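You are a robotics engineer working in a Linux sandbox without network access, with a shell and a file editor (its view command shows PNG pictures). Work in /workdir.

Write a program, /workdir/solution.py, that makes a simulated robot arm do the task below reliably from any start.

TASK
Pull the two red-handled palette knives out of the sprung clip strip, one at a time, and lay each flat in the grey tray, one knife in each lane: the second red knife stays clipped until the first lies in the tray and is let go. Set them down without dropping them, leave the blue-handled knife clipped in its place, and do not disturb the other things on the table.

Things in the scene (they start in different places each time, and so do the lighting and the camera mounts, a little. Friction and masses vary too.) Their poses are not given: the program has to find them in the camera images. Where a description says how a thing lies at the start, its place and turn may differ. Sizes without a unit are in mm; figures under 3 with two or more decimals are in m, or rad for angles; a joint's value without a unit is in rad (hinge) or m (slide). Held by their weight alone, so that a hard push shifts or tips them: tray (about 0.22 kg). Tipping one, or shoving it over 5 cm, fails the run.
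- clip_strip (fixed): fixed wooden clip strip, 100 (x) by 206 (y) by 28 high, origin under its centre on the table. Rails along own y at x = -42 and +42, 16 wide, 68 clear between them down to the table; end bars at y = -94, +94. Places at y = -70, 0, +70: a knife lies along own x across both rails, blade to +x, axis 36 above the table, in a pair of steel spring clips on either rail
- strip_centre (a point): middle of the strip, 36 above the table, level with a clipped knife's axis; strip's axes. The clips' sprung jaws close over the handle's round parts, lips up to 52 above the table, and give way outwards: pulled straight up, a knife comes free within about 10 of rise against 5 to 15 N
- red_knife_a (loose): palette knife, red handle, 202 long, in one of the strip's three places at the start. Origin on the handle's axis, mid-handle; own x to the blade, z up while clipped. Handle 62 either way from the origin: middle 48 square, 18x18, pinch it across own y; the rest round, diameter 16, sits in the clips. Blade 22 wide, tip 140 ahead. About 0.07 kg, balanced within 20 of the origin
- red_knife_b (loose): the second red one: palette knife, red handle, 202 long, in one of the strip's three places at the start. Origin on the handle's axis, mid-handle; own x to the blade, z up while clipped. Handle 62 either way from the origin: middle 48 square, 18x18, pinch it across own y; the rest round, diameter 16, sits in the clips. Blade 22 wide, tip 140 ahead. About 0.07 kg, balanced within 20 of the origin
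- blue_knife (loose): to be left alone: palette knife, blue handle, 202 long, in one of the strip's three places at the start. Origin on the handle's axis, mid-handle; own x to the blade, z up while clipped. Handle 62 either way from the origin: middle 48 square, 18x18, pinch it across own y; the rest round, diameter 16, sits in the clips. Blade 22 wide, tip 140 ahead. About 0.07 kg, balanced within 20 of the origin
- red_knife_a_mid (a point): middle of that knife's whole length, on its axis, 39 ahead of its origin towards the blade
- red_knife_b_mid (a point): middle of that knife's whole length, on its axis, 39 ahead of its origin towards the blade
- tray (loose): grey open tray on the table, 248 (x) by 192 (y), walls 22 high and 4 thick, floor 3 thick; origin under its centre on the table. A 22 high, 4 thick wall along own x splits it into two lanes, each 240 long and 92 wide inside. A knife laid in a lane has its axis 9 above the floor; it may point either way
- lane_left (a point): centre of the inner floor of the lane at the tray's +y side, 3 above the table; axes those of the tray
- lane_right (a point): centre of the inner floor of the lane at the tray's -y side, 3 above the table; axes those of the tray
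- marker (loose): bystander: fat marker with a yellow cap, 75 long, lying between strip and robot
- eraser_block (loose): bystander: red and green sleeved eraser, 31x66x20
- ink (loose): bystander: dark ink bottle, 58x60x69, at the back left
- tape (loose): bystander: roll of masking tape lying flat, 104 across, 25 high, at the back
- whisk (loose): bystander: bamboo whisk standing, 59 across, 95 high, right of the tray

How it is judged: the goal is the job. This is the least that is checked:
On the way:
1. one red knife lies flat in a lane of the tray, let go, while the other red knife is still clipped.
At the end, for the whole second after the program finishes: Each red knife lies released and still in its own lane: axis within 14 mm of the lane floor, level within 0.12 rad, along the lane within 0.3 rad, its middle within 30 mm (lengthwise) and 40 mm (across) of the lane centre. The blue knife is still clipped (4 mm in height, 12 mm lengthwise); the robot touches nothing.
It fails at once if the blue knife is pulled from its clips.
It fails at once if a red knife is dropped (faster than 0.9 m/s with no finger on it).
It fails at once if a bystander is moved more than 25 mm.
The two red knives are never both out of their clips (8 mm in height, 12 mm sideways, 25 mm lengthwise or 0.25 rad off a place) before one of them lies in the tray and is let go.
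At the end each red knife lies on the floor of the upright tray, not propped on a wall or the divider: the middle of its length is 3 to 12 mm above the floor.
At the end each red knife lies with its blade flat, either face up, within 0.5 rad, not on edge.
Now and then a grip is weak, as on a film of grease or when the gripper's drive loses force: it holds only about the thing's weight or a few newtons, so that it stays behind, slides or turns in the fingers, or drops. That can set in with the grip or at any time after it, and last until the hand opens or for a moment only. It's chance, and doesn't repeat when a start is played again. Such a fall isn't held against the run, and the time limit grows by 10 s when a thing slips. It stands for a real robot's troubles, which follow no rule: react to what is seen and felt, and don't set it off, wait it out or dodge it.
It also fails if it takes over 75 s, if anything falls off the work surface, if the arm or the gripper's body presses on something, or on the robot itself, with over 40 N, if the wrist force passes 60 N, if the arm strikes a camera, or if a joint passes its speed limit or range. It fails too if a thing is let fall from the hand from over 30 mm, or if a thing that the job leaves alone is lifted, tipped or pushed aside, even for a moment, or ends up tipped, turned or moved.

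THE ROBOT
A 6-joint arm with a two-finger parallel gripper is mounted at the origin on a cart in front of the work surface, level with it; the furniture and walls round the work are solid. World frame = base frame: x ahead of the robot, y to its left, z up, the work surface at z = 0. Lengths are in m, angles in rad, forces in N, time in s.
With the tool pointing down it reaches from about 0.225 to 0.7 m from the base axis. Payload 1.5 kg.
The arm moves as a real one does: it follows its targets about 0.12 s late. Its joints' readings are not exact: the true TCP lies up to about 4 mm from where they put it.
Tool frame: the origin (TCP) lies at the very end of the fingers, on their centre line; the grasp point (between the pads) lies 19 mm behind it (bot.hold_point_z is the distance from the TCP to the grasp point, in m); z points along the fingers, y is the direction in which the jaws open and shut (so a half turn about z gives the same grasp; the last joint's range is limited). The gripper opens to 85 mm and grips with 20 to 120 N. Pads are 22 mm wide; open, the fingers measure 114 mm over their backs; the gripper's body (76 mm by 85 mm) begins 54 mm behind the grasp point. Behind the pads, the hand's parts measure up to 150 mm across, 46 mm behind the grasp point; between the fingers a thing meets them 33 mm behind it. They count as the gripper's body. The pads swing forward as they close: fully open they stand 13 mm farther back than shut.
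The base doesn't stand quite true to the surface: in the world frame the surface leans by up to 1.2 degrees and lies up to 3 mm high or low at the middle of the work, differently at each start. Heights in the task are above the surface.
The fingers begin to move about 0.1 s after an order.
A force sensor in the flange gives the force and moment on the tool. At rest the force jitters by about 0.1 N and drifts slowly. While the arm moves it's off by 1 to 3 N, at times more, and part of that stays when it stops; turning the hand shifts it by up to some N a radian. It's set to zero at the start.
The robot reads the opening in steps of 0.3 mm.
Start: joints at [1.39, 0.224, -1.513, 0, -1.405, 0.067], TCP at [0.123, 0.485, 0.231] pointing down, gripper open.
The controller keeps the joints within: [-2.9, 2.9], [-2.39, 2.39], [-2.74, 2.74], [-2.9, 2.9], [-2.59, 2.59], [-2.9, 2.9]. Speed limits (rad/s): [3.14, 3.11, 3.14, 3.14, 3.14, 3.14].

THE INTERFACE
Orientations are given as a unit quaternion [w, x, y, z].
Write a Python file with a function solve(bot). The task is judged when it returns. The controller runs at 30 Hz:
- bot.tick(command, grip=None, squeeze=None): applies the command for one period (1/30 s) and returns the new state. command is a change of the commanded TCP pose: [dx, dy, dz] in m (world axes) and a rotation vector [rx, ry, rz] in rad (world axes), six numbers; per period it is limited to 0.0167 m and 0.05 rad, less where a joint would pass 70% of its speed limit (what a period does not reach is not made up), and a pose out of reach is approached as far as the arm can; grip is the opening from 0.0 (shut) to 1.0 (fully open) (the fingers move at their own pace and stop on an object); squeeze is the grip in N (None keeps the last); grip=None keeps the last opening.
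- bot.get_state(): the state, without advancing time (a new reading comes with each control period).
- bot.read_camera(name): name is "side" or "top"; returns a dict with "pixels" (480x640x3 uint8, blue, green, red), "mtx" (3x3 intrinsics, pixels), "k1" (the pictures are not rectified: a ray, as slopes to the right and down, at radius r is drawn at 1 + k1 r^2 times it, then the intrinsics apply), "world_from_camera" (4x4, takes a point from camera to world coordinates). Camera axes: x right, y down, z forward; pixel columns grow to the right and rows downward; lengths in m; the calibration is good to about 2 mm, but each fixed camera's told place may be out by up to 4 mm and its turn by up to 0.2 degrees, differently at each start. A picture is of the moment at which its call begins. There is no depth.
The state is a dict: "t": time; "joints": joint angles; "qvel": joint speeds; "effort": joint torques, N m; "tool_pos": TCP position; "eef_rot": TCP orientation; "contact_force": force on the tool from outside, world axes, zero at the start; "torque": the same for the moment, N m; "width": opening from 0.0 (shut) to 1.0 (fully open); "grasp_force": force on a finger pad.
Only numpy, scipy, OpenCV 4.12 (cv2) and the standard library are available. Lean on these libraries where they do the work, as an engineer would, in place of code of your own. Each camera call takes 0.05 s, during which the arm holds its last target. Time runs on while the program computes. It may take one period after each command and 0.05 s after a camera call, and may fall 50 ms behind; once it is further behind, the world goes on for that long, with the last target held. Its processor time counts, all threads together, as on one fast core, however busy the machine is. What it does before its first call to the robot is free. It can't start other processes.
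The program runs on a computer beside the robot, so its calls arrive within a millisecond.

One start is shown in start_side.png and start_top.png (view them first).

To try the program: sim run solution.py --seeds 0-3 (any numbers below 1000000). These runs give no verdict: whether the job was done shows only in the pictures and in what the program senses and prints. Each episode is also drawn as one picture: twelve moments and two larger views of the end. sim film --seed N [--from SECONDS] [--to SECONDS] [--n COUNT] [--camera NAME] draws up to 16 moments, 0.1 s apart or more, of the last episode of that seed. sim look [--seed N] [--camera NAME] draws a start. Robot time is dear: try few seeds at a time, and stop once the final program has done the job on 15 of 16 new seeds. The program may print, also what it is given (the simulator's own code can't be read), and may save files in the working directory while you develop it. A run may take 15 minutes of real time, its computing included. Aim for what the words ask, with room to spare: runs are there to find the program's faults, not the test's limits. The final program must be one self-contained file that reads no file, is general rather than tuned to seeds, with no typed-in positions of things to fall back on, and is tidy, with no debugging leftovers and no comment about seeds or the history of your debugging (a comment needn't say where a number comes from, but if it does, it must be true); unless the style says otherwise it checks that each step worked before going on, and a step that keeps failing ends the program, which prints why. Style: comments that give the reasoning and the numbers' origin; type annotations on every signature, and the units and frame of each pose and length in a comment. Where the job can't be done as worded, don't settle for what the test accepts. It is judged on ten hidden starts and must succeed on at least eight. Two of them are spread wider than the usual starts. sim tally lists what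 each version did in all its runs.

View /workdir/start_side.png

View /workdir/start_top.png

```bash
cd /workdir; ls -la; sim --help; sim run --help; sim look --help; sim film --help; nproc; python3 -c "import cv2,scipy;print(cv2.__version__,scipy.__version__)"
```

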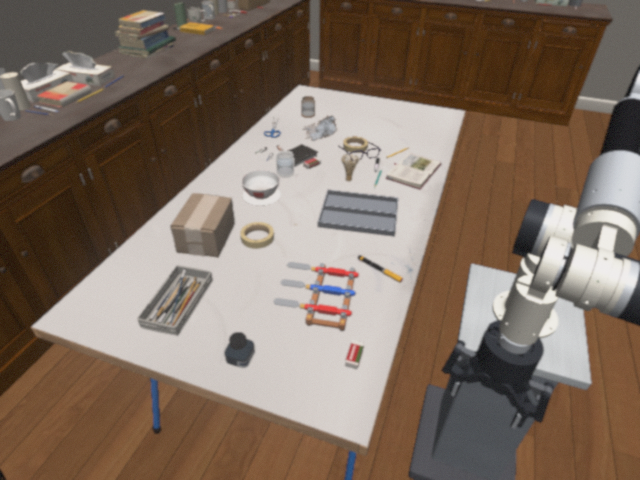

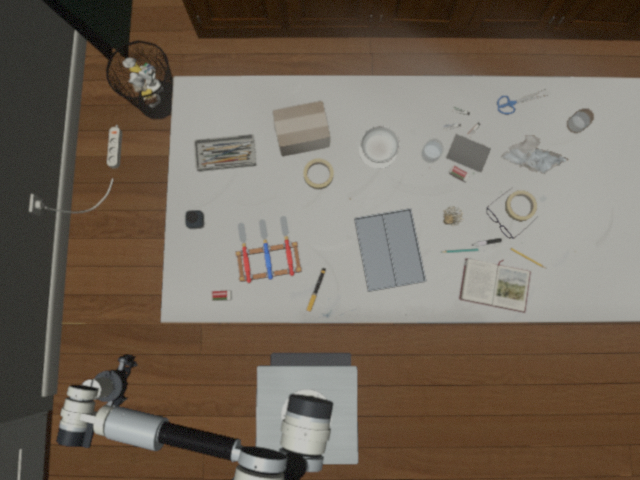

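```text
total 912
drwxr-xr-x  3 agent agent   4096 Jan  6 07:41 .
drwxr-xr-x 23 root  root    4096 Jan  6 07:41 ..
drwxr-xr-x  2 agent agent   4096 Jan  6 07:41 pics
-rw-r--r--  1 agent agent 473230 Jan  1  1970 start_side.png
-rw-r--r--  1 agent agent 443707 Jan  1  1970 start_top.png
usage: sim [-h] {run,look,film,tally} ...

positional arguments:
  {run,look,film,tally}

options:
  -h, --help            show this help message and exit
usage: sim run [-h] [--seeds SEEDS] [--film] program

positional arguments:
  program

options:
  -h, --help     show this help message and exit
  --seeds SEEDS
  --film
usage: sim look [-h] [--seed SEED] [--camera CAMERA]

options:
  -h, --help       show this help message and exit
  --seed SEED
  --camera CAMERA
usage: sim film [-h] [--seed SEED] [--from START] [--to STOP] [--n N]
                [--camera CAMERA]

options:
  -h, --help       show this help message and exit
  --seed SEED
  --from START
  --to STOP
  --n N
  --camera CAMERA
4
4.12.0 1.16.1
```

```bash
cd /workdir; mkdir -p dev data; cat > dev/cap.py <<'E'
import numpy as np, pickle, time, os
def solve(bot):
    d={'s':bot.get_state(),'hp':bot.hold_point_z}
    for n in ('top','side'):
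        d[n]=[bot.read_camera(n) for i in range(4)]
    k=len(os.listdir('/workdir/data'))
    pickle.dump(d,open('/workdir/data/c%d.pkl'%k,'wb'))
    np.set_printoptions(precision=4,suppress=True)
    print(k,d['s'],d['hp'], [a for a in dir(bot) if a[0]!='_'])
    for n in ('top','side'):
        c=d[n][0];print(c['mtx'],c['k1'],c['world_from_camera'],c.keys())
E
time sim run dev/cap.py --seeds 0-1; ls data pics
```

```text
seed 0: ran (1.7 s)
  peaks (forces smoothed over 0.04 s; joint_speed as a share of its limit): {'wrist_N': 0.03, 'joint_speed': 0.0}
  printed:
    0 {'t': 0.0, 'joints': array([ 1.3896,  0.2244, -1.5139,  0.0001, -1.4046,  0.0666]), 'qvel': array([ 0.0007, -0.0002, -0.0016, -0.0009,  0.0003,  0.0004]), 'effort': array([ -0.0088, -18.6208,  16.8997,  -0.5942,  -0.0313,   0.0033]), 'tool_pos': array([0.1226, 0.4845, 0.2307]), 'eef_rot': array([ 0.0004,  0.7891,  0.6143, -0.0005]), 'contact_force': array([0., 0., 0.]), 'torque': array([-0.0001, -0.0012,  0.0007]), 'grasp_force': 0.0, 'width': 1.0011709601873537} 0.0187 ['IKError', 'get_state', 'hold_point_z', 'read_camera', 'tick']
    [[525.7952   0.     317.7072]
     [  0.     525.7952 241.4384]
     [  0.       0.       1.    ]] -0.050968162249091835 [[ 0.004  -0.9834  0.1817  0.2593]
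     [-1.     -0.0023  0.0095 -0.0458]
     [-0.0089 -0.1817 -0.9833  1.7326]
     [ 0.      0.      0.      1.    ]] dict_keys(['pixels', 'mtx', 'k1', 'world_from_camera'])
    [[449.368    0.     322.7234]
     [  0.     449.368  244.5369]
     [  0.       0.       1.    ]] 0.0011061080233838643 [[-0.9493 -0.1833  0.2553  0.2106]
     [-0.314   0.592  -0.7423  0.9287]
     [-0.015  -0.7848 -0.6195  0.8822]
     [ 0.      0.      0.      1.    ]] dict_keys(['pixels', 'mtx', 'k1', 'world_from_camera'])
seed 1: ran (1.7 s)
  peaks (forces smoothed over 0.04 s; joint_speed as a share of its limit): {'wrist_N': 0.02, 'joint_speed': 0.0}
  printed:
    1 {'t': 0.0, 'joints': array([ 1.3896,  0.2244, -1.5139,  0.0001, -1.4046,  0.0666]), 'qvel': array([-0.0002,  0.0001, -0.0007,  0.0006,  0.0002,  0.0007]), 'effort': array([ -0.3103, -18.333 ,  16.9899,  -0.6214,   0.0076,   0.0076]), 'tool_pos': array([0.1226, 0.4845, 0.2307]), 'eef_rot': array([ 0.0004,  0.7891,  0.6143, -0.0005]), 'contact_force': array([0., 0., 0.]), 'torque': array([0.0138, 0.0092, 0.0052]), 'grasp_force': 0.0, 'width': 1.0011709601873537} 0.0187 ['IKError', 'get_state', 'hold_point_z', 'read_camera', 'tick']
    [[525.7952   0.     317.7072]
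     [  0.     525.7952 241.4384]
     [  0.       0.       1.    ]] -0.050968162249091835 [[-0.0191 -0.989   0.1468  0.2896]
     [-0.9998  0.0183 -0.0068 -0.0361]
     [ 0.004  -0.1469 -0.9891  1.7314]
     [ 0.      0.      0.      1.    ]] dict_keys(['pixels', 'mtx', 'k1', 'world_from_camera'])
    [[449.368    0.     322.7234]
     [  0.     449.368  244.5369]
     [  0.       0.       1.    ]] 0.0011061080233838643 [[-0.9547 -0.1941  0.2257  0.2426]
     [-0.2975  0.5972 -0.7449  0.9447]
     [ 0.0098 -0.7782 -0.6279  0.8956]
     [ 0.      0.      0.      1.    ]] dict_keys(['pixels', 'mtx', 'k1', 'world_from_camera'])
2 run
data:
c0.pkl
c1.pkl

pics:

real	0m9.455s
user	0m0.033s
sys	0m0.010s
```

```bash
cd /workdir; time sim run dev/cap.py --seeds 2-11 | grep -E "^seed"; ls data pics; sim look --seed 3 --camera top
cat > dev/view.py <<'E'
import numpy as np,cv2,pickle,sys
def proj(c,P):
    T=np.linalg.inv(c['world_from_camera']);p=P@T[:3,:3].T+T[:3,3]
    s=p[...,:2]/p[...,2:];s=s*(1+c['k1']*(s**2).sum(-1,keepdims=True))
    K=c['mtx'];return s*[K[0,0],K[1,1]]+K[:2,2]
def ortho(c,img,z,res=0.002):
    X,Y=np.meshgrid(np.arange(.8,.2,-res),np.arange(.45,-.55,-res),indexing='ij')
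    uv=proj(c,np.stack([X,Y,X*0+z],-1)).astype('f4')
    return cv2.remap(img,uv[...,0],uv[...,1],cv2.INTER_CUBIC)
if __name__=='__main__':
  for n in ('top','side'):
    o=[]
    for k in range(12):
        d=pickle.load(open(f'data/c{k}.pkl','rb'))
        o.append(ortho(d[n][0],d[n][0]['pixels'],0.03))
    cv2.imwrite(f'dev/o_{n}.png',np.vstack([np.hstack(o[i:i+3]) for i in range(0,12,3)]))
E
python3 dev/view.py
```

View /workdir/dev/o_top.png

View /workdir/dev/o_side.png

```text
seed 2: ran (1.7 s)
seed 3: ran (1.7 s)
seed 4: ran (1.7 s)
seed 5: ran (1.7 s)
seed 6: ran (1.7 s)
seed 7: ran (1.7 s)
seed 8: ran (1.7 s)
seed 9: ran (1.7 s)
seed 10: ran (1.7 s)
seed 11: ran (1.7 s)
data:
c0.pkl
c1.pkl
c10.pkl
c11.pkl
c2.pkl
c3.pkl
c4.pkl
c5.pkl
c6.pkl
c7.pkl
c8.pkl
c9.pkl

pics:
picture: /workdir/pics/look_1.png

real	0m26.408s
user	0m0.031s
sys	0m0.010s
```

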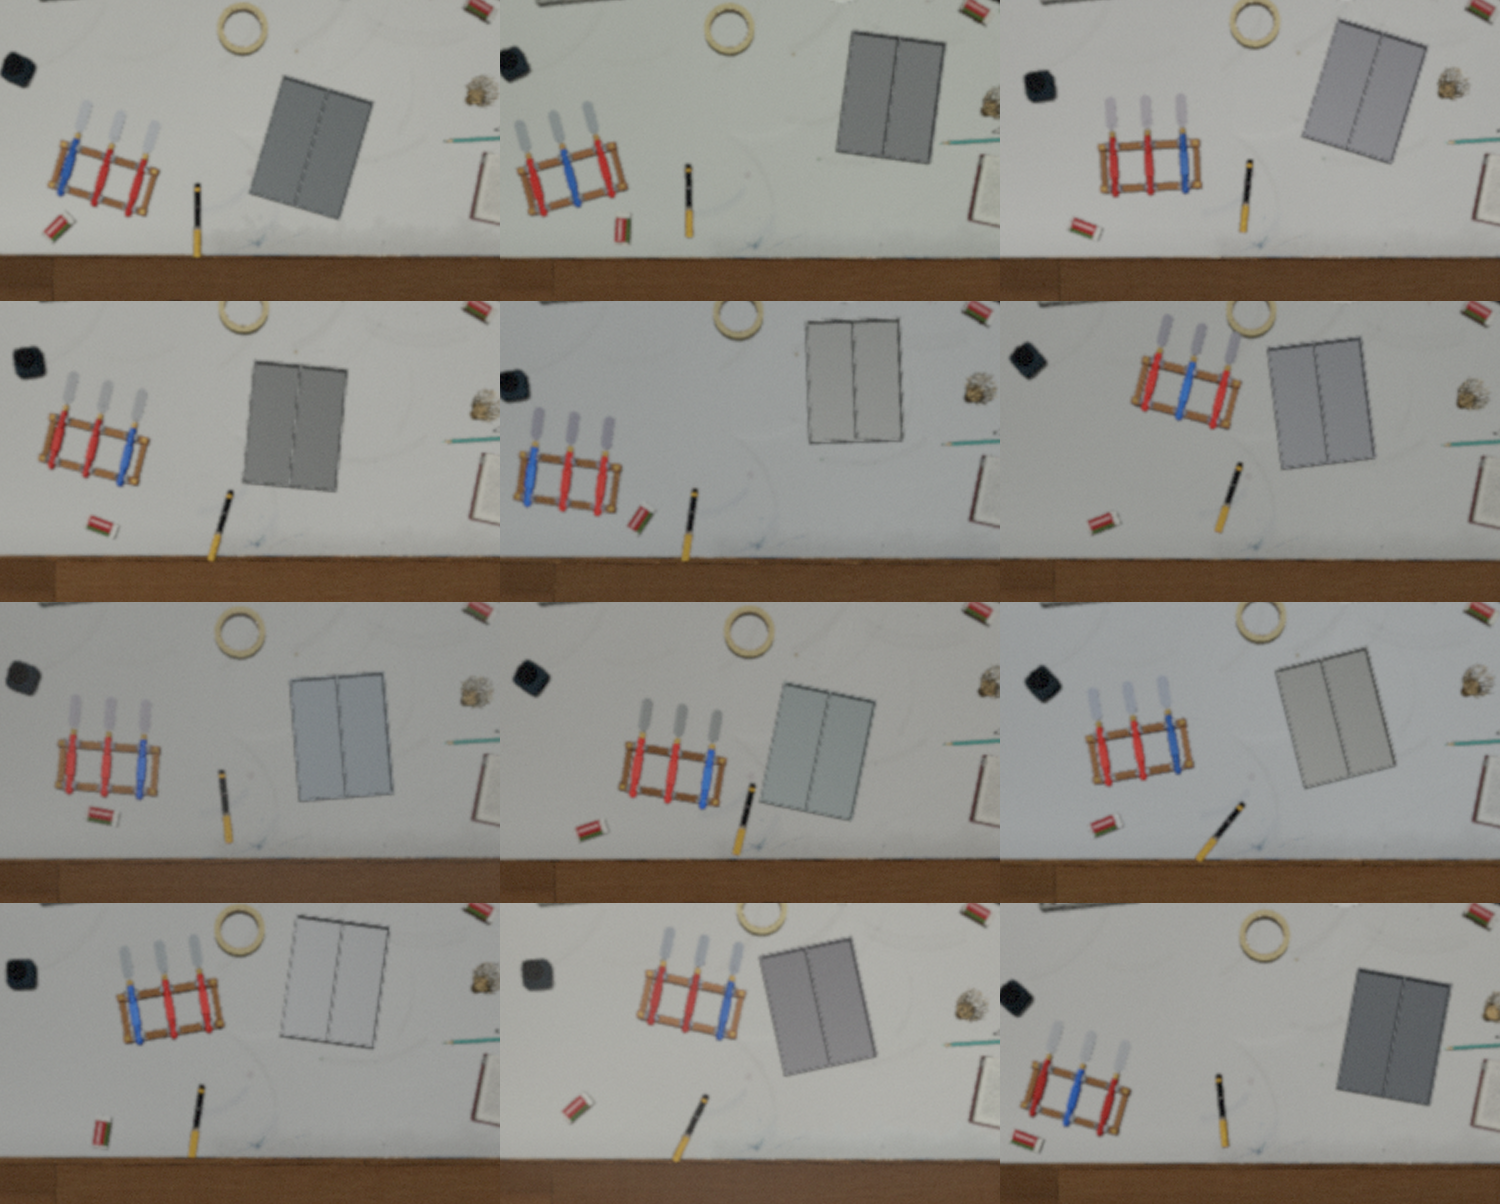

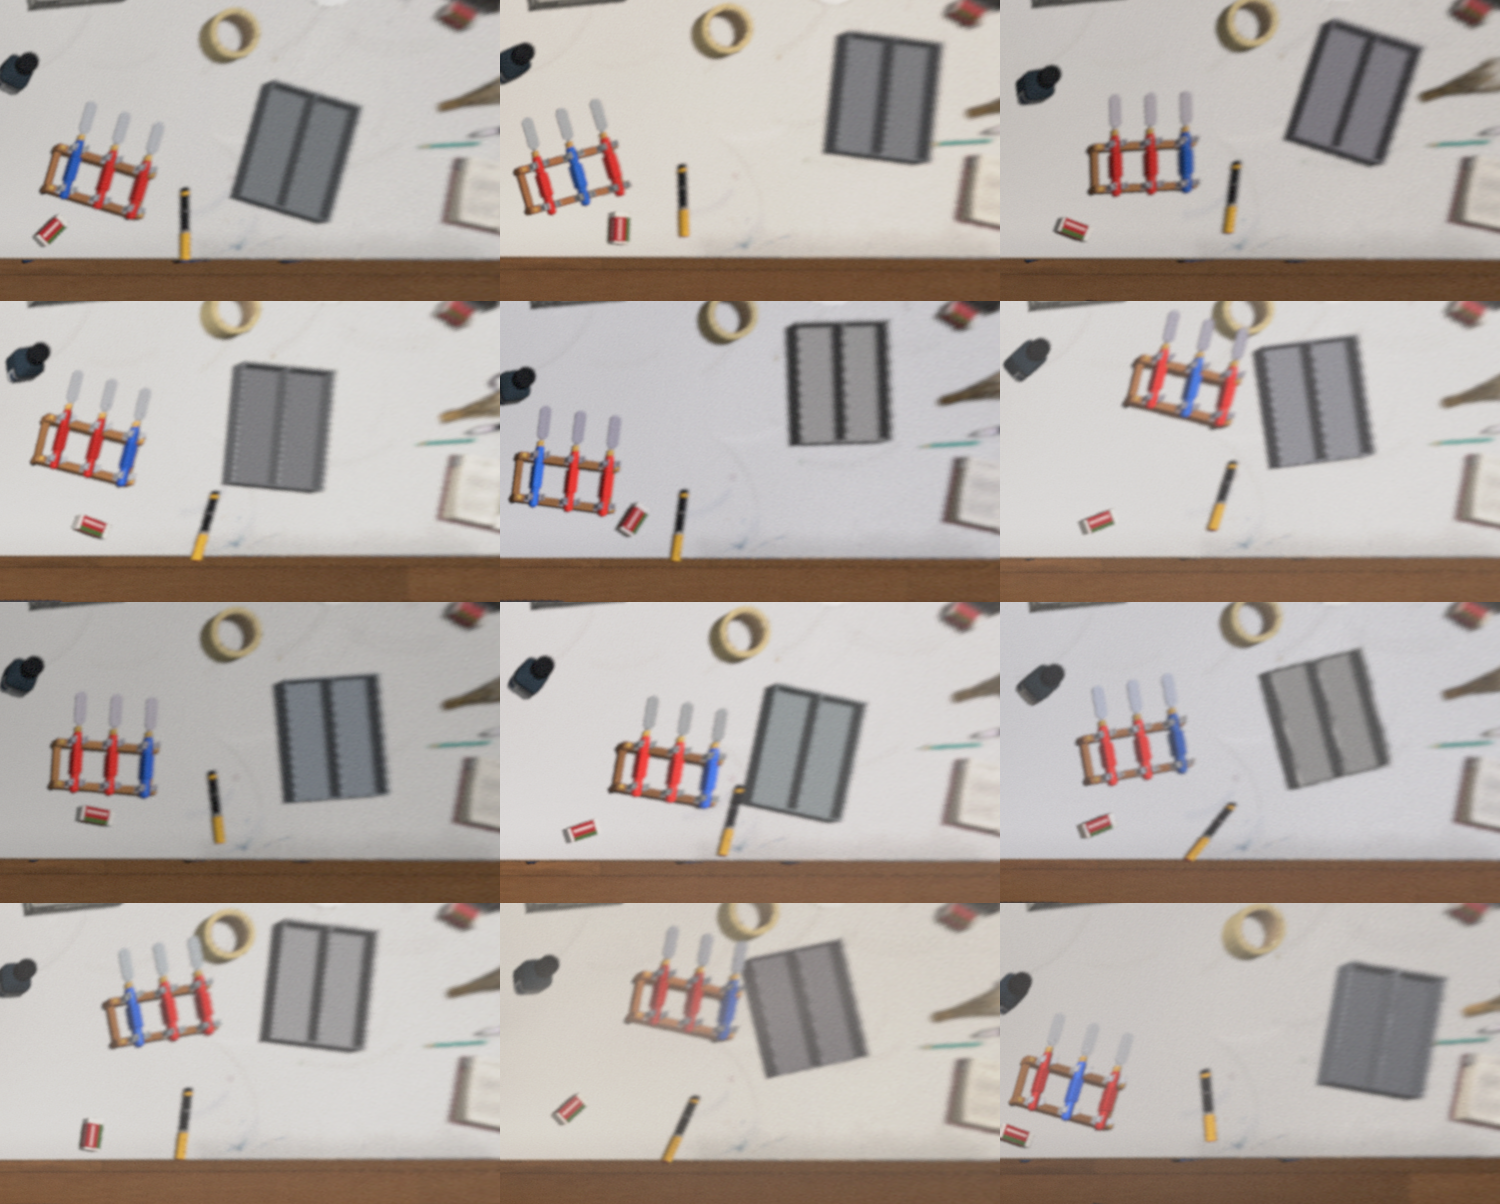

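```bash
cd /workdir; cat > dev/z.py <<'E'
from view import *
o=[]
for k,(x,y) in ((0,(.45,.25)),(9,(.58,.11)),(10,(.6,.07))):
    d=pickle.load(open(f'data/c{k}.pkl','rb'));r=[]
    for n in ('top','side'):
        c=d[n][0];u,v=proj(c,np.array([x,y-.14,0.])).astype(int)
        im=np.mean([q['pixels'] for q in d[n]],0).astype('u1')
        print(np.std([q['pixels'].astype(float) for q in d[n]],0).mean())
        im=im[v-50:v+50,u-90:u+90] if n=='top' else im[v-50:v+50,u-90:u+90]
        r.append(cv2.resize(im,None,fx=5,fy=5,interpolation=cv2.INTER_CUBIC))
    o.append(np.hstack(r))
cv2.imwrite('dev/z.png',np.vstack(o))
E
PYTHONPATH=dev python3 dev/z.py
```

View /workdir/dev/z.png

```text
Traceback (most recent call last):
  File "/workdir/dev/z.py", line 1, in <module>
    from view import *
  File "/workdir/dev/view.py", line 1, in <module>
    import numpy as np,cv2,pickle,sys
ModuleNotFoundError: No module named 'cv2'
```

```text
The path /workdir/dev/z.png does not exist. Please provide a valid path.
```

```bash
cd /workdir; echo $PYTHONPATH; python3 dev/z.py
```

View /workdir/dev/z.png

```text
1.6104913011915272
1.52210497973775
1.6948167163608427
1.445934491874411
1.502628506185249
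1.4388407106532846
```

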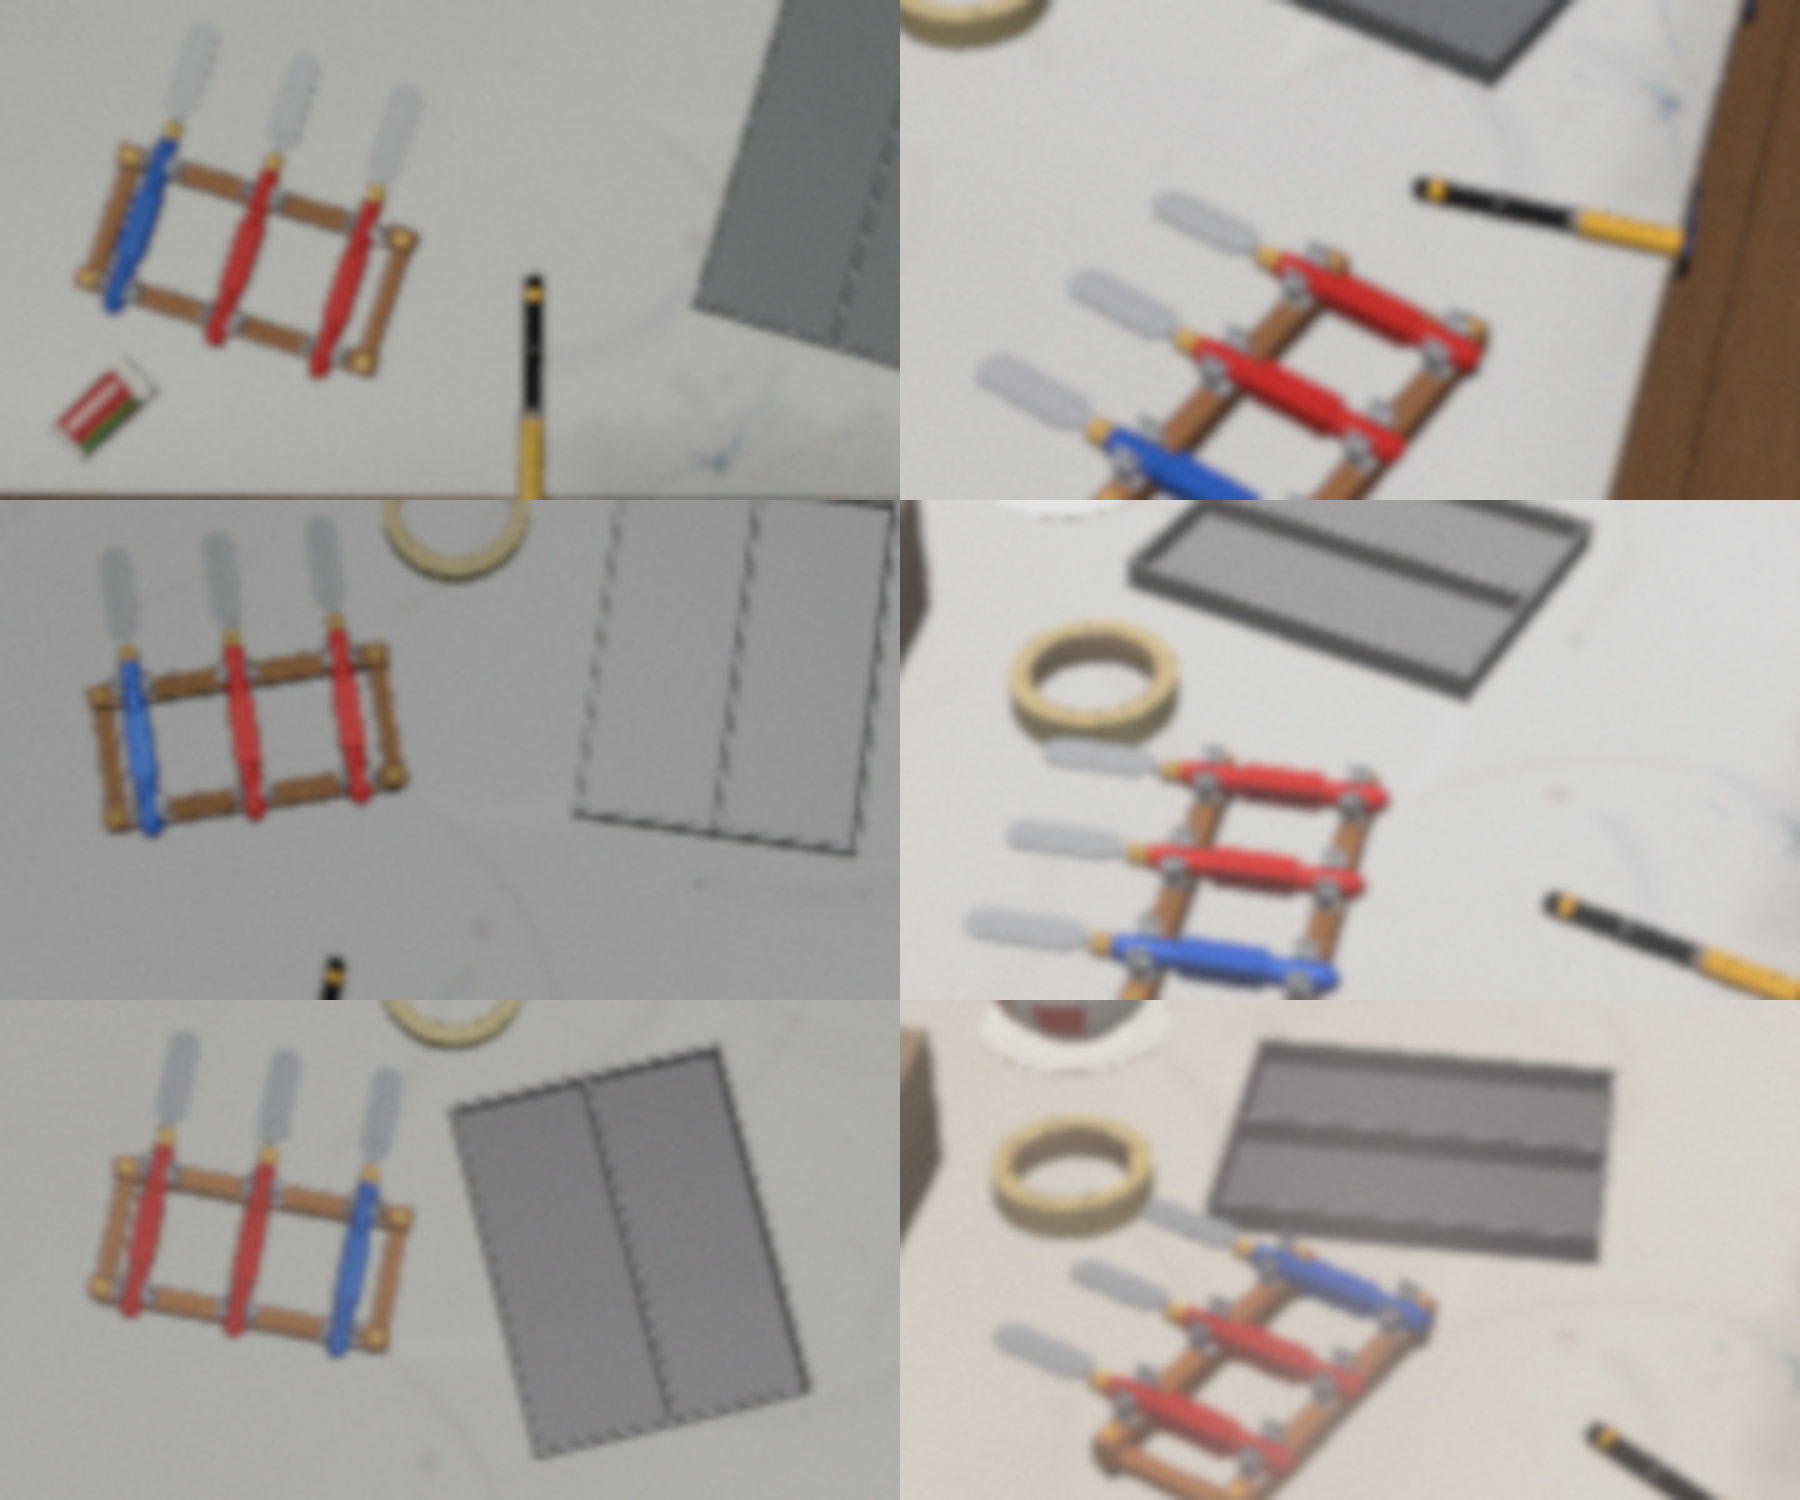

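```bash
cd /workdir; cat > dev/p1.py <<'E'
"""Moves the two red palette knives from the clip strip to the two lanes of the tray.

The program looks, moves one knife, and looks again, until the cameras show a red knife lying
in each lane. A knife that stayed behind, slid or fell is thereby simply found and picked anew.

Units are m, rad, N and s. Positions are in the world (base) frame unless a comment says
otherwise. Sizes of things are those of the task description.
"""
from __future__ import annotations

from dataclasses import dataclass
from typing import Any, Callable, Iterator

import cv2
import numpy as np
from scipy.ndimage import map_coordinates
from scipy.optimize import least_squares, minimize
from scipy.spatial.transform import Rotation

cv2.setNumThreads(1)  # the time of all threads is counted, so more of them gain nothing

Array = np.ndarray
UP = np.array([0.0, 0.0, 1.0])

# Knife, m, along its own x from its origin (mid-handle).
HANDLE_END = 0.062
HANDLE_HALF = 0.009  # half the side of the square middle
BLADE_TIP = 0.140
BLADE_HALF = 0.011  # half the blade's width
KNIFE_MID = 0.039
FERRULE = 0.069  # middle of the brass collar between handle and blade, read off the pictures

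# Strip, m: heights above the table, spacing along its own y.
CLIP_AXIS = 0.036
CLIP_PITCH = 0.070
RAIL_TOP = 0.028

# Tray, m, in its own frame.
TRAY_HALF = np.array([0.124, 0.096])
WALL_TOP = 0.022
WALL = 0.004
FLOOR = 0.003
LANE_Y = 0.048

# The part of the table that is searched: the arm's reach of 0.7 m plus half a tray.
SEARCH_CENTRE = np.array([0.52, 0.0, 0.0])
SEARCH_HALF = (0.34, 0.72)  # m, along world x and y


class Failure(Exception):
    """A step cannot be done; the message says why."""


def heading(yaw: float) -> Array:
    """Level unit vector at `yaw` (rad) from world x."""
    return np.array([np.cos(yaw), np.sin(yaw), 0.0])


def across(yaw: float) -> Array:
    """Level unit vector a quarter turn left of `yaw` (rad)."""
    return heading(yaw + np.pi / 2)


def wrap(angle: float, period: float = 2 * np.pi) -> float:
    """`angle` (rad) brought within half a `period` of zero."""
    return (angle + period / 2) % period - period / 2


# ------------------------------------------------------------------------------ pictures

@dataclass
class View:
    """One picture with its camera model."""

    pixels: Array  # float32; blue, green, red
    mtx: Array
    k1: float
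    rot: Array  # world from camera
    eye: Array  # camera position, world, m

    def project(self, points: Array) -> Array:
        """Pixel (column, row) of world `points` (m)."""
        local = (points - self.eye) @ self.rot
        slope = local[..., :2] / local[..., 2:]
        slope = slope * (1 + self.k1 * (slope ** 2).sum(-1, keepdims=True))
        return slope * np.diag(self.mtx)[:2] + self.mtx[:2, 2]

    def sample(self, points: Array) -> Array:
        """Colours seen at a two-dimensional grid of world `points` (m)."""
        where = self.project(points).astype(np.float32)
        return cv2.remap(self.pixels, where, None, cv2.INTER_LINEAR,
                         borderMode=cv2.BORDER_REPLICATE)

    def onto(self, points: Array, height: float) -> Array:
        """World `points` (m) slid along their lines of sight to world z = `height` (m)."""
        ray = points - self.eye
        return self.eye + ray * (height - self.eye[2]) / ray[..., 2:]


def make_view(shots: list[dict[str, Any]]) -> View:
    """Averages pictures of a still scene, which lessens their noise."""
    pixels = sum(shot["pixels"].astype(np.float32) for shot in shots) / len(shots)
    pose = np.array(shots[0]["world_from_camera"], float)
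    return View(pixels, np.array(shots[0]["mtx"]), shots[0]["k1"], pose[:3, :3], pose[:3, 3])


def grid(centre: Array, u: Array, v: Array, half: tuple[float, float], step: float) -> Array:
    """World points (m) on a plane: rows along `u`, columns along `v`, `half` (m) either way."""
    a, b = (np.arange(-round(h / step), round(h / step) + 1) * step for h in half)
    return centre + a[:, None, None] * u + b[None, :, None] * v


def redness(bgr: Array) -> Array:
    """About 0.5 on a red handle. Wood has green midway between red and blue and gives none."""
    b, g, r = np.moveaxis(bgr, -1, 0)
    return np.clip(np.minimum(r - g, r - 2 * g + b) / (r + 40) - 0.08, 0, None)


def blueness(bgr: Array) -> Array:
    """About 0.5 on the blue handle."""
    b, g, r = np.moveaxis(bgr, -1, 0)
    return np.clip(np.minimum(b - r, 2 * (b - g)) / (b + 40) - 0.08, 0, None)


def yellowness(bgr: Array) -> Array:
    """Higher on brass than on wood, and none on red, blue or grey."""
    b, g, r = np.moveaxis(bgr, -1, 0)
    return np.clip(np.minimum(g - b, 2 * g - b - r + 20), 0, None)


def turned_template(shape: Callable[[Array, Array], Array], angle: float, radius: float,
                    step: float) -> Array:
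    """Filter kernel of `shape`(along, across), both in m, turned by `angle` (rad)."""
    n = int(np.ceil(radius / step))
    a, b = np.mgrid[-n:n + 1, -n:n + 1] * step
    c, s = np.cos(angle), np.sin(angle)
    return shape(a * c + b * s, b * c - a * s).astype(np.float32)


# -------------------------------------------------------------------------------- knives

def handle_shape(along: Array, side: Array) -> Array:
    """Rewards colour on a handle-sized bar and penalises it alongside, so blobs score low."""
    length = np.abs(along) < HANDLE_END
    bar = length & (np.abs(side) < 0.006)
    flank = length & (np.abs(np.abs(side) - 0.016) < 0.003)
    return bar / bar.sum() - 0.5 * flank / flank.sum()


def find_bars(view: View, colour: Callable[[Array], Array], centre: Array, u: Array, v: Array,
              half: tuple[float, float], count: int) -> list[Array]:
    """Up to `count` handles seen on the plane of grid(), best first, each as its two ends."""
    step = 0.003  # m, about one pixel
    points = grid(centre, u, v, half, step)
    # Capped, so that a handle's length decides and not the brightness of its paint.
    paint = np.minimum(colour(view.sample(points)) / 0.2, 1).astype(np.float32)
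    angles = np.arange(0, np.pi, np.pi / 30)
    scores = np.array([cv2.filter2D(paint, -1, turned_template(handle_shape, a, 0.066, step),
                                    borderType=cv2.BORDER_CONSTANT) for a in angles])
    bars: list[Array] = []
    for _ in range(count):
        k, i, j = np.unravel_index(scores.argmax(), scores.shape)
        if scores[k, i, j] < 0.5:  # the eraser's red, 0.4 of a handle long, stays below this
            break
        axis = np.cos(angles[k]) * u + np.sin(angles[k]) * v
        ends = trace_bar(view, colour, points[i, j], axis, np.cross(u, v))
        bars.append(ends)
        scores[:, segment_distance(points, ends) < 0.012] = 0
    return bars


def trace_bar(view: View, colour: Callable[[Array], Array], centre: Array, axis: Array,
              normal: Array) -> Array:
    """Refines a handle near `centre` (m) to its two ends (world, m) on the plane of `normal`."""
    step = 0.001
    for _ in range(3):
        side = np.cross(normal, axis)
        points = grid(centre, axis, side, (0.085, 0.015), step)
        paint = colour(view.sample(points))
        profile = paint[:, 10:-10].mean(1)  # within 5 mm of the axis
        on = np.flatnonzero(profile >= 0.4 * np.percentile(profile, 75))
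        rows = slice(on[0], on[-1] + 1)
        along, off = (points[rows] - centre) @ axis, (points[rows] - centre) @ side
        slope, shift = np.polyfit(along.ravel(), off.ravel(), 1,
                                  w=np.sqrt(paint[rows].ravel() + 1e-6))
        ends = np.array([centre + a * axis + (shift + slope * a) * side
                         for a in (along.min(), along.max())])
        centre, axis = ends.mean(0), (axis + slope * side) / np.hypot(1, slope)
    return ends


def segment_distance(points: Array, ends: Array) -> Array:
    """Distance (m) of `points` from the segment between two `ends`."""
    span = ends[1] - ends[0]
    share = np.clip((points - ends[0]) @ span / (span @ span + 1e-12), 0, 1)
    return np.linalg.norm(points - ends[0] - share[..., None] * span, axis=-1)


def blade_last(view: View, ends: Array) -> Array:
    """Orders a handle's `ends` (world, m) as butt, then the end with the brass collar."""
    axis = (ends[1] - ends[0]) / np.linalg.norm(ends[1] - ends[0])
    beyond = np.linspace(0.003, 0.010, 6)[:, None] * axis  # m; the collar is about 12 mm long
    brass = yellowness(view.sample(np.array([ends[0] - beyond, ends[1] + beyond]))).mean(1)
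    return ends if brass[1] >= brass[0] else ends[::-1]


# ---------------------------------------------------------------------------------- tray

def tray_shape(along: Array, side: Array) -> Array:
    """Rewards edges on the tray's walls and penalises them on the bare floors of its lanes."""
    x, y = np.abs(along), np.abs(side)
    outside = np.maximum(x - TRAY_HALF[0], y - TRAY_HALF[1])
    walls = (np.abs(outside + WALL / 2) < 0.005) | ((y < 0.005) & (outside < 0))
    floors = (outside < -0.025) & (y > 0.025)
    return walls / walls.sum() - floors / floors.sum()


def find_tray(views: list[View]) -> Array:
    """Rough tray pose (x, y in m, yaw in rad), from edges: its grey may match the table's."""
    step = 0.004
    points = grid(SEARCH_CENTRE + UP * WALL_TOP / 2, heading(0), across(0), SEARCH_HALF, step)
    edges = np.zeros(points.shape[:2], np.float32)
    for view in views:
        grey = np.log(view.sample(points).mean(-1) + 10)
        slope = np.hypot(cv2.Sobel(grey, -1, 1, 0), cv2.Sobel(grey, -1, 0, 1)) / 8
        edges += np.minimum(slope / 0.04, 1)  # a change of 4 % per cell counts as a full edge
    angles = np.arange(-np.pi / 2, np.pi / 2, np.pi / 60)
    scores = np.array([cv2.filter2D(edges, -1, turned_template(tray_shape, a, 0.165, step),
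                                    borderType=cv2.BORDER_CONSTANT) for a in angles])
    k, i, j = np.unravel_index(scores.argmax(), scores.shape)
    print(scores.max(), scores[:, np.linalg.norm(points-points[i,j],axis=-1)>0.15].max())
    return np.array([*points[i, j, :2], angles[k]])


def tray_faces(pose: Array, eye: Array) -> Iterator[tuple[int, Array]]:
    """The tray's faces that look towards `eye`, back to front, as (shade, world corners in m).

    `pose` is x, y, z (m) and yaw (rad). Shades: 1 level, 2 long wall, 3 end wall.
    """
    frame = np.array([heading(pose[3]), across(pose[3]), UP])
    local_eye = frame @ (eye - pose[:3])
    x, y = TRAY_HALF
    walls = [(-x, x, c - WALL / 2, c + WALL / 2) for c in (WALL / 2 - y, 0, y - WALL / 2)]
    walls += [(c - WALL / 2, c + WALL / 2, -y, y) for c in (WALL / 2 - x, x - WALL / 2)]

    def level(x0: float, x1: float, y0: float, y1: float, z: float) -> tuple[int, list]:
        return 1, [(x0, y0, z), (x1, y0, z), (x1, y1, z), (x0, y1, z)]

    inner, outer = [], []
    for x0, x1, y0, y1 in walls:
        lengthwise = x1 - x0 > y1 - y0
        low, high, seen_from, rim = ((y0, y1, local_eye[1], y) if lengthwise
                                     else (x0, x1, local_eye[0], x))
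        at = high if seen_from > high else low
        is_outer = abs(at) > rim - WALL / 2
        a, b = ((x0, at), (x1, at)) if lengthwise else ((at, y0), (at, y1))
        foot = 0.0 if is_outer else FLOOR
        (outer if is_outer else inner).append(
            (2 if lengthwise else 3, [(*a, foot), (*b, foot), (*b, WALL_TOP), (*a, WALL_TOP)]))
    tops = [level(*wall, WALL_TOP) for wall in walls]
    for shade, corners in [level(-x, x, -y, y, FLOOR)] + inner + outer + tops:
        yield shade, pose[:3] + np.array(corners) @ frame


def fit_tray(view: View, guess: Array) -> tuple[Array, float]:
    """Refines the tray's x, y and yaw in `guess` (x, y, z in m, yaw in rad) in one view.

    The tray is drawn and compared with the picture, with the brightness of the table and of
    each shade left free. Also returns the share of the picture's variance that this explains.
    """
    fine = 4  # drawn at four times the resolution, for edges finer than a pixel
    outline = view.project(np.vstack([face for _, face in tray_faces(guess, view.eye)]))
    low = np.maximum(outline.min(0).astype(int) - 6, 0)
    high = np.minimum(outline.max(0).astype(int) + 7, view.pixels.shape[1::-1])
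    patch = view.pixels[low[1]:high[1], low[0]:high[0]]
    near = np.zeros(patch.shape[:2], np.uint8)
    cv2.fillConvexPoly(near, cv2.convexHull((outline - low).astype(np.int32)), 1)
    # Only grey pixels on and just round the tray count; coloured ones are other things.
    used = (cv2.dilate(near, np.ones((11, 11))) > 0) & (np.ptp(patch, axis=-1) < 35)
    grey = patch.mean(-1)[used]
    unit = np.array([[0.001, 0, 0, 0], [0, 0.001, 0, 0], [0, 0, 0, 0.008]])  # 1 mm at the rim

    def misfit(change: Array) -> float:
        drawn = np.zeros((patch.shape[0] * fine, patch.shape[1] * fine, 3), np.uint8)
        for shade, face in tray_faces(guess + change @ unit, view.eye):
            corners = ((view.project(face) - low + 0.5) * fine - 0.5) * 16
            cv2.fillConvexPoly(drawn, corners.round().astype(np.int32),
                               (255.0 * (np.arange(1, 4) == shade)).tolist(), shift=4)
        shares = cv2.resize(drawn, patch.shape[1::-1], interpolation=cv2.INTER_AREA)
        shares = cv2.GaussianBlur(shares.astype(np.float32), (5, 5), 0.9)[used] / 255
        model = np.column_stack([shares, np.ones(len(grey))])
        shades = np.linalg.lstsq(model.T @ model, model.T @ grey, rcond=None)[0]
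        return float(np.var(model @ shades - grey) / np.var(grey))

    best = minimize(misfit, np.zeros(3), method="Nelder-Mead", options={
        "initial_simplex": np.vstack([np.zeros(3), 4 * np.eye(3)]), "xatol": 0.3, "fatol": 1.0})
    return guess + best.x @ unit, 1 - best.fun
E
cat > dev/t1.py <<'E'
from p1 import *
import pickle,time
np.set_printoptions(precision=4,suppress=True,linewidth=200)
for k in range(12):
    d=pickle.load(open(f'data/c{k}.pkl','rb'))
    top,side=make_view(d['top']),make_view(d['side'])
    t=time.process_time()
    g=find_tray([top,side]);t1=time.process_time();g=np.array([g[0],g[1],0,g[2]])
    print(k,g,*fit_tray(top,g),*fit_tray(side,g));t2=time.process_time()
    for col,n in((redness,3),(blueness,2)):
      for b in find_bars(top,col,SEARCH_CENTRE+UP*CLIP_AXIS,heading(0),across(0),SEARCH_HALF,n):
        b=blade_last(top,b);a=b[1]-b[0];L=np.linalg.norm(a)
        s=trace_bar(side,col,b.mean(0),a/L,UP);sa=s[1]-s[0]
        print('   ',col.__name__,b.mean(0),'%.4f %.3f'%(L,np.arctan2(a[1],a[0])),s.mean(0)-b.mean(0),'%.4f %.3f'%(np.linalg.norm(sa),np.arctan2(sa[1],sa[0])))
    print('  time',t1-t,t2-t1,time.process_time()-t2)
E
OMP_NUM_THREADS=1 python3 dev/t1.py
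```

```text
1.6690537 0.97023576
0 [ 0.504  -0.172   0.     -0.2618] [ 0.5081 -0.1728  0.     -0.2866] 0.9893877913968125 [ 0.502  -0.164   0.     -0.2732] 0.9573516969113558
    redness [0.445 0.246 0.036] 0.1150 -0.294 [-0.0058 -0.0018  0.    ] 0.1180 -0.296
    redness [0.4247 0.1784 0.036 ] 0.1140 -0.291 [-0.0064 -0.0004  0.    ] 0.1180 -0.294
    blueness [0.4658 0.3138 0.036 ] 0.1140 -0.294 [-0.0065 -0.0026  0.    ] 0.1180 -0.297
  time 0.232618457 0.08839941600000001 0.48595099799999986
1.6465288 1.0354997
1 [ 0.612  -0.336   0.     -0.1047] [ 0.6099 -0.3345  0.     -0.1296] 0.9725650532638933 [ 0.6124 -0.3424  0.     -0.1164] 0.9743309046645892
    redness [0.4625 0.2404 0.036 ] 0.1150 0.267 [ 0.0034 -0.0106  0.    ] 0.1160 0.283
    redness [0.4256 0.3765 0.036 ] 0.1150 0.265 [ 0.0035 -0.0112  0.    ] 0.1170 0.279
    redness [0.4027 0.2245 0.036 ] 0.1690 -2.885 [ 0.003  -0.0016  0.    ] 0.1700 -3.043
    blueness [0.4442 0.3082 0.036 ] 0.1150 0.265 [ 0.0029 -0.0107  0.    ] 0.1160 0.278
  time 0.20083282899999988 0.07425299400000007 0.5003953299999999
1.7433437 0.873948
2 [ 0.628  -0.28    0.     -0.3142] [ 0.623  -0.2816  0.     -0.2972] 0.9621526131320653 [ 0.623  -0.2811  0.     -0.3143] 0.9607294841960816
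    redness [0.4695 0.1521 0.036 ] 0.1160 0.056 [0.0009 0.0012 0.    ] 0.1170 0.020
    redness [0.466  0.2223 0.036 ] 0.1160 0.057 [0.0015 0.0009 0.    ] 0.1180 0.024
    blueness [0.473  0.0821 0.036 ] 0.1150 0.052 [0.0009 0.0014 0.    ] 0.1150 0.021
  time 0.19980259700000014 0.08017790399999969 0.4962429530000003
1.6550846 1.1196142
3 [ 0.552  -0.136   0.     -0.1047] [ 0.5541 -0.1399  0.     -0.0953] 0.9718251843945841 [ 0.5538 -0.1282  0.     -0.0935] 0.9429058497051018
    redness [0.5053 0.2655 0.036 ] 0.1160 -0.245 [-0.0004  0.0004  0.    ] 0.1180 -0.259
    redness [0.5228 0.3349 0.036 ] 0.1150 -0.247 [-0.0009 -0.0017  0.    ] 0.1190 -0.256
    blueness [0.4874 0.1973 0.036 ] 0.1160 -0.244 [-0.      0.0019  0.    ] 0.1180 -0.258
  time 0.1864375159999998 0.06532889100000006 0.4944667410000001
1.6869661 0.9727661
4 [ 0.64  -0.256  0.     0.   ] [ 0.6458 -0.261   0.      0.029 ] 0.8911125518600956 [ 0.6451 -0.2528  0.      0.0348] 0.930749143716509
    redness [0.439 0.318 0.036] 0.1170 -0.129 [-0.0009 -0.007   0.    ] 0.1190 -0.133
    redness [0.4294 0.2482 0.036 ] 0.1170 -0.131 [-0.0003 -0.0062  0.    ] 0.1180 -0.132
    blueness [0.4481 0.3883 0.036 ] 0.1160 -0.131 [-0.0006 -0.008   0.    ] 0.1180 -0.133
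  time 0.1993646870000001 0.06658377199999999 0.5036280339999997
1.6731809 0.8573161
5 [ 0.6    -0.192   0.      0.1571] [ 0.6002 -0.194   0.      0.1217] 0.9548027066825336 [ 0.6067 -0.1998  0.      0.1402] 0.9753177293857621
    redness [0.6025 0.0119 0.036 ] 0.1160 -0.253 [ 0.004  -0.0083  0.    ] 0.1200 -0.256
    redness [0.6381 0.1477 0.036 ] 0.1170 -0.256 [ 0.0032 -0.0076  0.    ] 0.1200 -0.263
    blueness [0.6198 0.0797 0.036 ] 0.1160 -0.256 [ 0.0041 -0.0081  0.    ] 0.1180 -0.257
  time 0.20088621900000003 0.08247153699999998 0.4917933569999997
1.69283 0.8428209
6 [ 0.532  -0.232   0.      0.0524] [ 0.5346 -0.2344  0.      0.0806] 0.9442797757307129 [ 0.5339 -0.2356  0.      0.0831] 0.9836022118936946
    redness [0.4759 0.3082 0.036 ] 0.1160 -0.073 [ 0.0026 -0.0058  0.    ] 0.1180 -0.077
    redness [0.4506 0.2393 0.036 ] 0.1570 -0.081 [-0.0023 -0.0033  0.    ] 0.1680 -0.133
    blueness [0.4655 0.1674 0.036 ] 0.1160 -0.071 [ 0.0021 -0.0053  0.    ] 0.1180 -0.078
  time 0.192948887 0.06490373900000002 0.4998376689999997
1.7259519 0.9162895
7 [ 0.508  -0.184   0.     -0.2094] [ 0.5054 -0.1863  0.     -0.2034] 0.6325002052415187 [ 0.5036 -0.179   0.     -0.2214] 0.8800228451202149
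    redness [0.4684 0.1763 0.036 ] 0.1180 -0.161 [ 0.0015 -0.0031  0.    ] 0.1200 -0.180
    redness [0.4573 0.1065 0.036 ] 0.1180 -0.158 [ 0.0002 -0.0016  0.    ] 0.1190 -0.182
    blueness [0.4452 0.0371 0.036 ] 0.1170 -0.161 [ 0.0004 -0.0005  0.    ] 0.1160 -0.183
  time 0.19630277200000013 0.06995663799999985 0.5052437370000007
1.650407 0.97747076
8 [ 0.576  -0.216   0.      0.2618] [ 0.5732 -0.2234  0.      0.25  ] 0.9567970316550263 [ 0.5732 -0.2239  0.      0.2509] 0.9834801523196609
    redness [0.4906 0.2421 0.036 ] 0.1170 0.173 [ 0.0017 -0.0039  0.    ] 0.1180 0.175
    redness [0.5027 0.1727 0.036 ] 0.1170 0.171 [ 0.0012 -0.0041  0.    ] 0.1180 0.173
    blueness [0.5147 0.1037 0.036 ] 0.1160 0.173 [ 0.0013 -0.0045  0.    ] 0.1160 0.175
  time 0.19593657199999992 0.07238779999999956 0.4737926090000002
1.7013935 0.99345136
9 [ 0.644  -0.216   0.     -0.1047] [ 0.6486 -0.2223  0.     -0.1314] 0.9197979106234617 [ 0.6435 -0.2111  0.     -0.1192] 0.9707673477638125
    redness [0.587  0.1109 0.036 ] 0.1160 0.161 [-0.0044  0.0051  0.    ] 0.1150 0.176
    redness [0.5986 0.0416 0.036 ] 0.1160 0.159 [-0.0045  0.0056  0.    ] 0.1150 0.181
    blueness [0.575  0.1799 0.036 ] 0.1160 0.164 [-0.0049  0.0049  0.    ] 0.1140 0.177
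  time 0.20853073000000055 0.07306758299999938 0.4893779030000003
1.576261 0.97704476
10 [ 0.6    -0.188   0.      0.2094] [ 0.5971 -0.1865  0.      0.2122] 0.9748773993486193 [ 0.5963 -0.1813  0.      0.2225] 0.9417144164930433
    redness [0.5995 0.069  0.036 ] 0.1140 -0.211 [-0.0008 -0.0016  0.    ] 0.1160 -0.209
    redness [0.6145 0.1379 0.036 ] 0.1150 -0.214 [-0.0004 -0.0019  0.    ] 0.1160 -0.213
    blueness [0.5846 0.0004 0.036 ] 0.1150 -0.210 [-0.0003 -0.0015  0.    ] 0.1130 -0.197
  time 0.1965964230000008 0.06870952499999916 0.4889168030000004
1.4679759 0.8524824
11 [ 0.54   -0.344   0.     -0.1571] [ 0.5366 -0.3398  0.     -0.1759] 0.98389557888416 [ 0.5514 -0.3384  0.     -0.1775] 0.9771667168706278
    redness [0.4303 0.3708 0.036 ] 0.1130 -0.282 [0.0121 0.0041 0.    ] 0.1180 -0.297
    redness [0.3917 0.236  0.036 ] 0.1140 -0.280 [0.0121 0.0042 0.    ] 0.1190 -0.297
    redness [0.3967 0.379  0.036 ] 0.1600 2.900 [ 0.0459 -0.0042  0.    ] 0.1180 2.844
    blueness [0.4109 0.303  0.036 ] 0.1140 -0.280 [0.0118 0.0048 0.    ] 0.1180 -0.298
  time 0.20865279200000053 0.07437014399999953 0.4863361400000006
```

```bash
cd /workdir; python3 - <<'E'
s=open('dev/p1.py').read()
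s=s.replace('''        on = np.flatnonzero(profile >= 0.4 * np.percentile(profile, 75))
        rows = slice(on[0], on[-1] + 1)
''','''        on = profile >= 0.4 * np.percentile(profile, 75)
        runs, _ = label(on)  # the longest run is the handle, others are things in line with it
        rows = runs == np.bincount(runs[on]).argmax()
''').replace("import map_coordinates","import label")
open('dev/p1.py','w').write(s)
E
cat > dev/t2.py <<'E'
from p1 import *
import pickle,time
A=[];B=[]
for k in range(12):
    d=pickle.load(open(f'data/c{k}.pkl','rb'))
    top,side=make_view(d['top']),make_view(d['side'])
    for b in find_bars(top,redness,SEARCH_CENTRE+UP*CLIP_AXIS,heading(0),across(0),SEARCH_HALF,2):
        b=blade_last(top,b);a=b[1]-b[0];L=np.linalg.norm(a);a/=L
        print(k,L)
        A.append(top.sample(grid(b.mean(0),np.cross(UP,a),a,(.05,.15),.00025)))
        s=trace_bar(side,redness,b.mean(0),a,UP);a=s[1]-s[0];a/=np.linalg.norm(a)
        B.append(side.sample(grid(s.mean(0),np.cross(UP,a),a,(.05,.15),.00025)))
im=np.vstack([np.mean(A,0),np.mean(B,0)]).astype('u1')
for x in range(0,1201,40): cv2.line(im,(x,390),(x,410),(0,0,0)); cv2.putText(im,str((x-600)//4),(x-10,425),0,.35,(0,0,0))
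cv2.imwrite('dev/z.png',im)
m=np.mean(A,0)
for x in range(280,1200,16): print((x-600)/4, m[200,x].round(), (redness(m[:,x])).sum().round(1), yellowness(m[200,x]).round())
E
python3 dev/t2.py
```

View /workdir/dev/z.png

```text
0 0.11500000035559661
0 0.11400000000201192
1 0.1150000001535129
1 0.11500000124169381
2 0.11600000002318529
2 0.116000000000201
3 0.11600000000318267
3 0.11500000623664738
4 0.11700000111254336
4 0.11700000006574539
5 0.11600000000035439
5 0.11700000127126595
6 0.11600000002959586
6 0.11600000000429295
7 0.11800000029081065
7 0.11800000006061065
8 0.11700000002879424
8 0.1170000000276666
9 0.11600000002864083
9 0.11600000004988359
10 0.11400000000987333
10 0.11500000053343426
11 0.11300000396718535
11 0.11400000000088215
-80.0 [158. 162. 161.] 0.0 4.0
-76.0 [158. 162. 161.] 0.0 4.0
-72.0 [158. 162. 161.] 0.0 4.0
-68.0 [158. 161. 160.] 0.0 4.0
-64.0 [146. 150. 154.] 0.0 4.0
-60.0 [103. 107. 144.] 2.6 0.0
-56.0 [ 59.  62. 150.] 14.7 0.0
-52.0 [ 49.  53. 158.] 22.0 0.0
-48.0 [ 51.  54. 160.] 21.9 0.0
-44.0 [ 54.  57. 160.] 18.9 0.0
-40.0 [ 55.  58. 160.] 18.1 0.0
-36.0 [ 53.  56. 160.] 19.0 0.0
-32.0 [ 51.  55. 160.] 20.1 0.0
-28.0 [ 50.  54. 160.] 20.4 0.0
-24.0 [ 49.  53. 158.] 21.4 0.0
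-20.0 [ 53.  57. 162.] 24.3 0.0
-16.0 [ 57.  61. 168.] 25.8 0.0
-12.0 [ 57.  61. 169.] 26.1 0.0
-8.0 [ 57.  61. 169.] 26.1 0.0
-4.0 [ 57.  61. 169.] 26.1 0.0
0.0 [ 57.  61. 169.] 26.1 0.0
4.0 [ 56.  60. 169.] 26.1 0.0
8.0 [ 56.  60. 169.] 26.2 0.0
12.0 [ 55.  60. 169.] 26.2 0.0
16.0 [ 55.  59. 168.] 26.3 0.0
20.0 [ 54.  58. 167.] 25.5 0.0
24.0 [ 50.  54. 160.] 22.8 0.0
28.0 [ 48.  52. 159.] 22.2 0.0
32.0 [ 49.  52. 160.] 24.5 0.0
36.0 [ 50.  54. 160.] 22.7 0.0
40.0 [ 54.  57. 159.] 19.0 0.0
44.0 [ 55.  58. 159.] 18.3 0.0
48.0 [ 53.  56. 160.] 18.9 0.0
52.0 [ 51.  55. 160.] 19.3 0.0
56.0 [ 52.  62. 157.] 15.2 0.0
60.0 [ 65.  95. 151.] 1.8 0.0
64.0 [ 78. 122. 149.] 0.0 37.0
68.0 [ 91. 130. 148.] 0.0 39.0
72.0 [121. 135. 143.] 0.0 15.0
76.0 [137. 137. 137.] 0.0 1.0
80.0 [140. 138. 136.] 0.0 0.0
84.0 [140. 138. 135.] 0.0 0.0
88.0 [140. 138. 136.] 0.0 0.0
92.0 [141. 138. 136.] 0.0 0.0
96.0 [141. 138. 136.] 0.0 0.0
100.0 [141. 138. 136.] 0.0 0.0
104.0 [141. 139. 136.] 0.0 0.0
108.0 [141. 139. 136.] 0.0 0.0
112.0 [141. 139. 136.] 0.0 0.0
116.0 [141. 139. 137.] 0.0 0.0
120.0 [141. 139. 136.] 0.0 0.0
124.0 [141. 139. 136.] 0.0 0.0
128.0 [141. 139. 136.] 0.0 0.0
132.0 [141. 139. 136.] 0.0 0.0
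136.0 [142. 141. 139.] 0.0 0.0
140.0 [148. 149. 148.] 0.0 2.0
144.0 [153. 157. 156.] 0.0 4.0
148.0 [154. 159. 158.] 0.0 5.0
```

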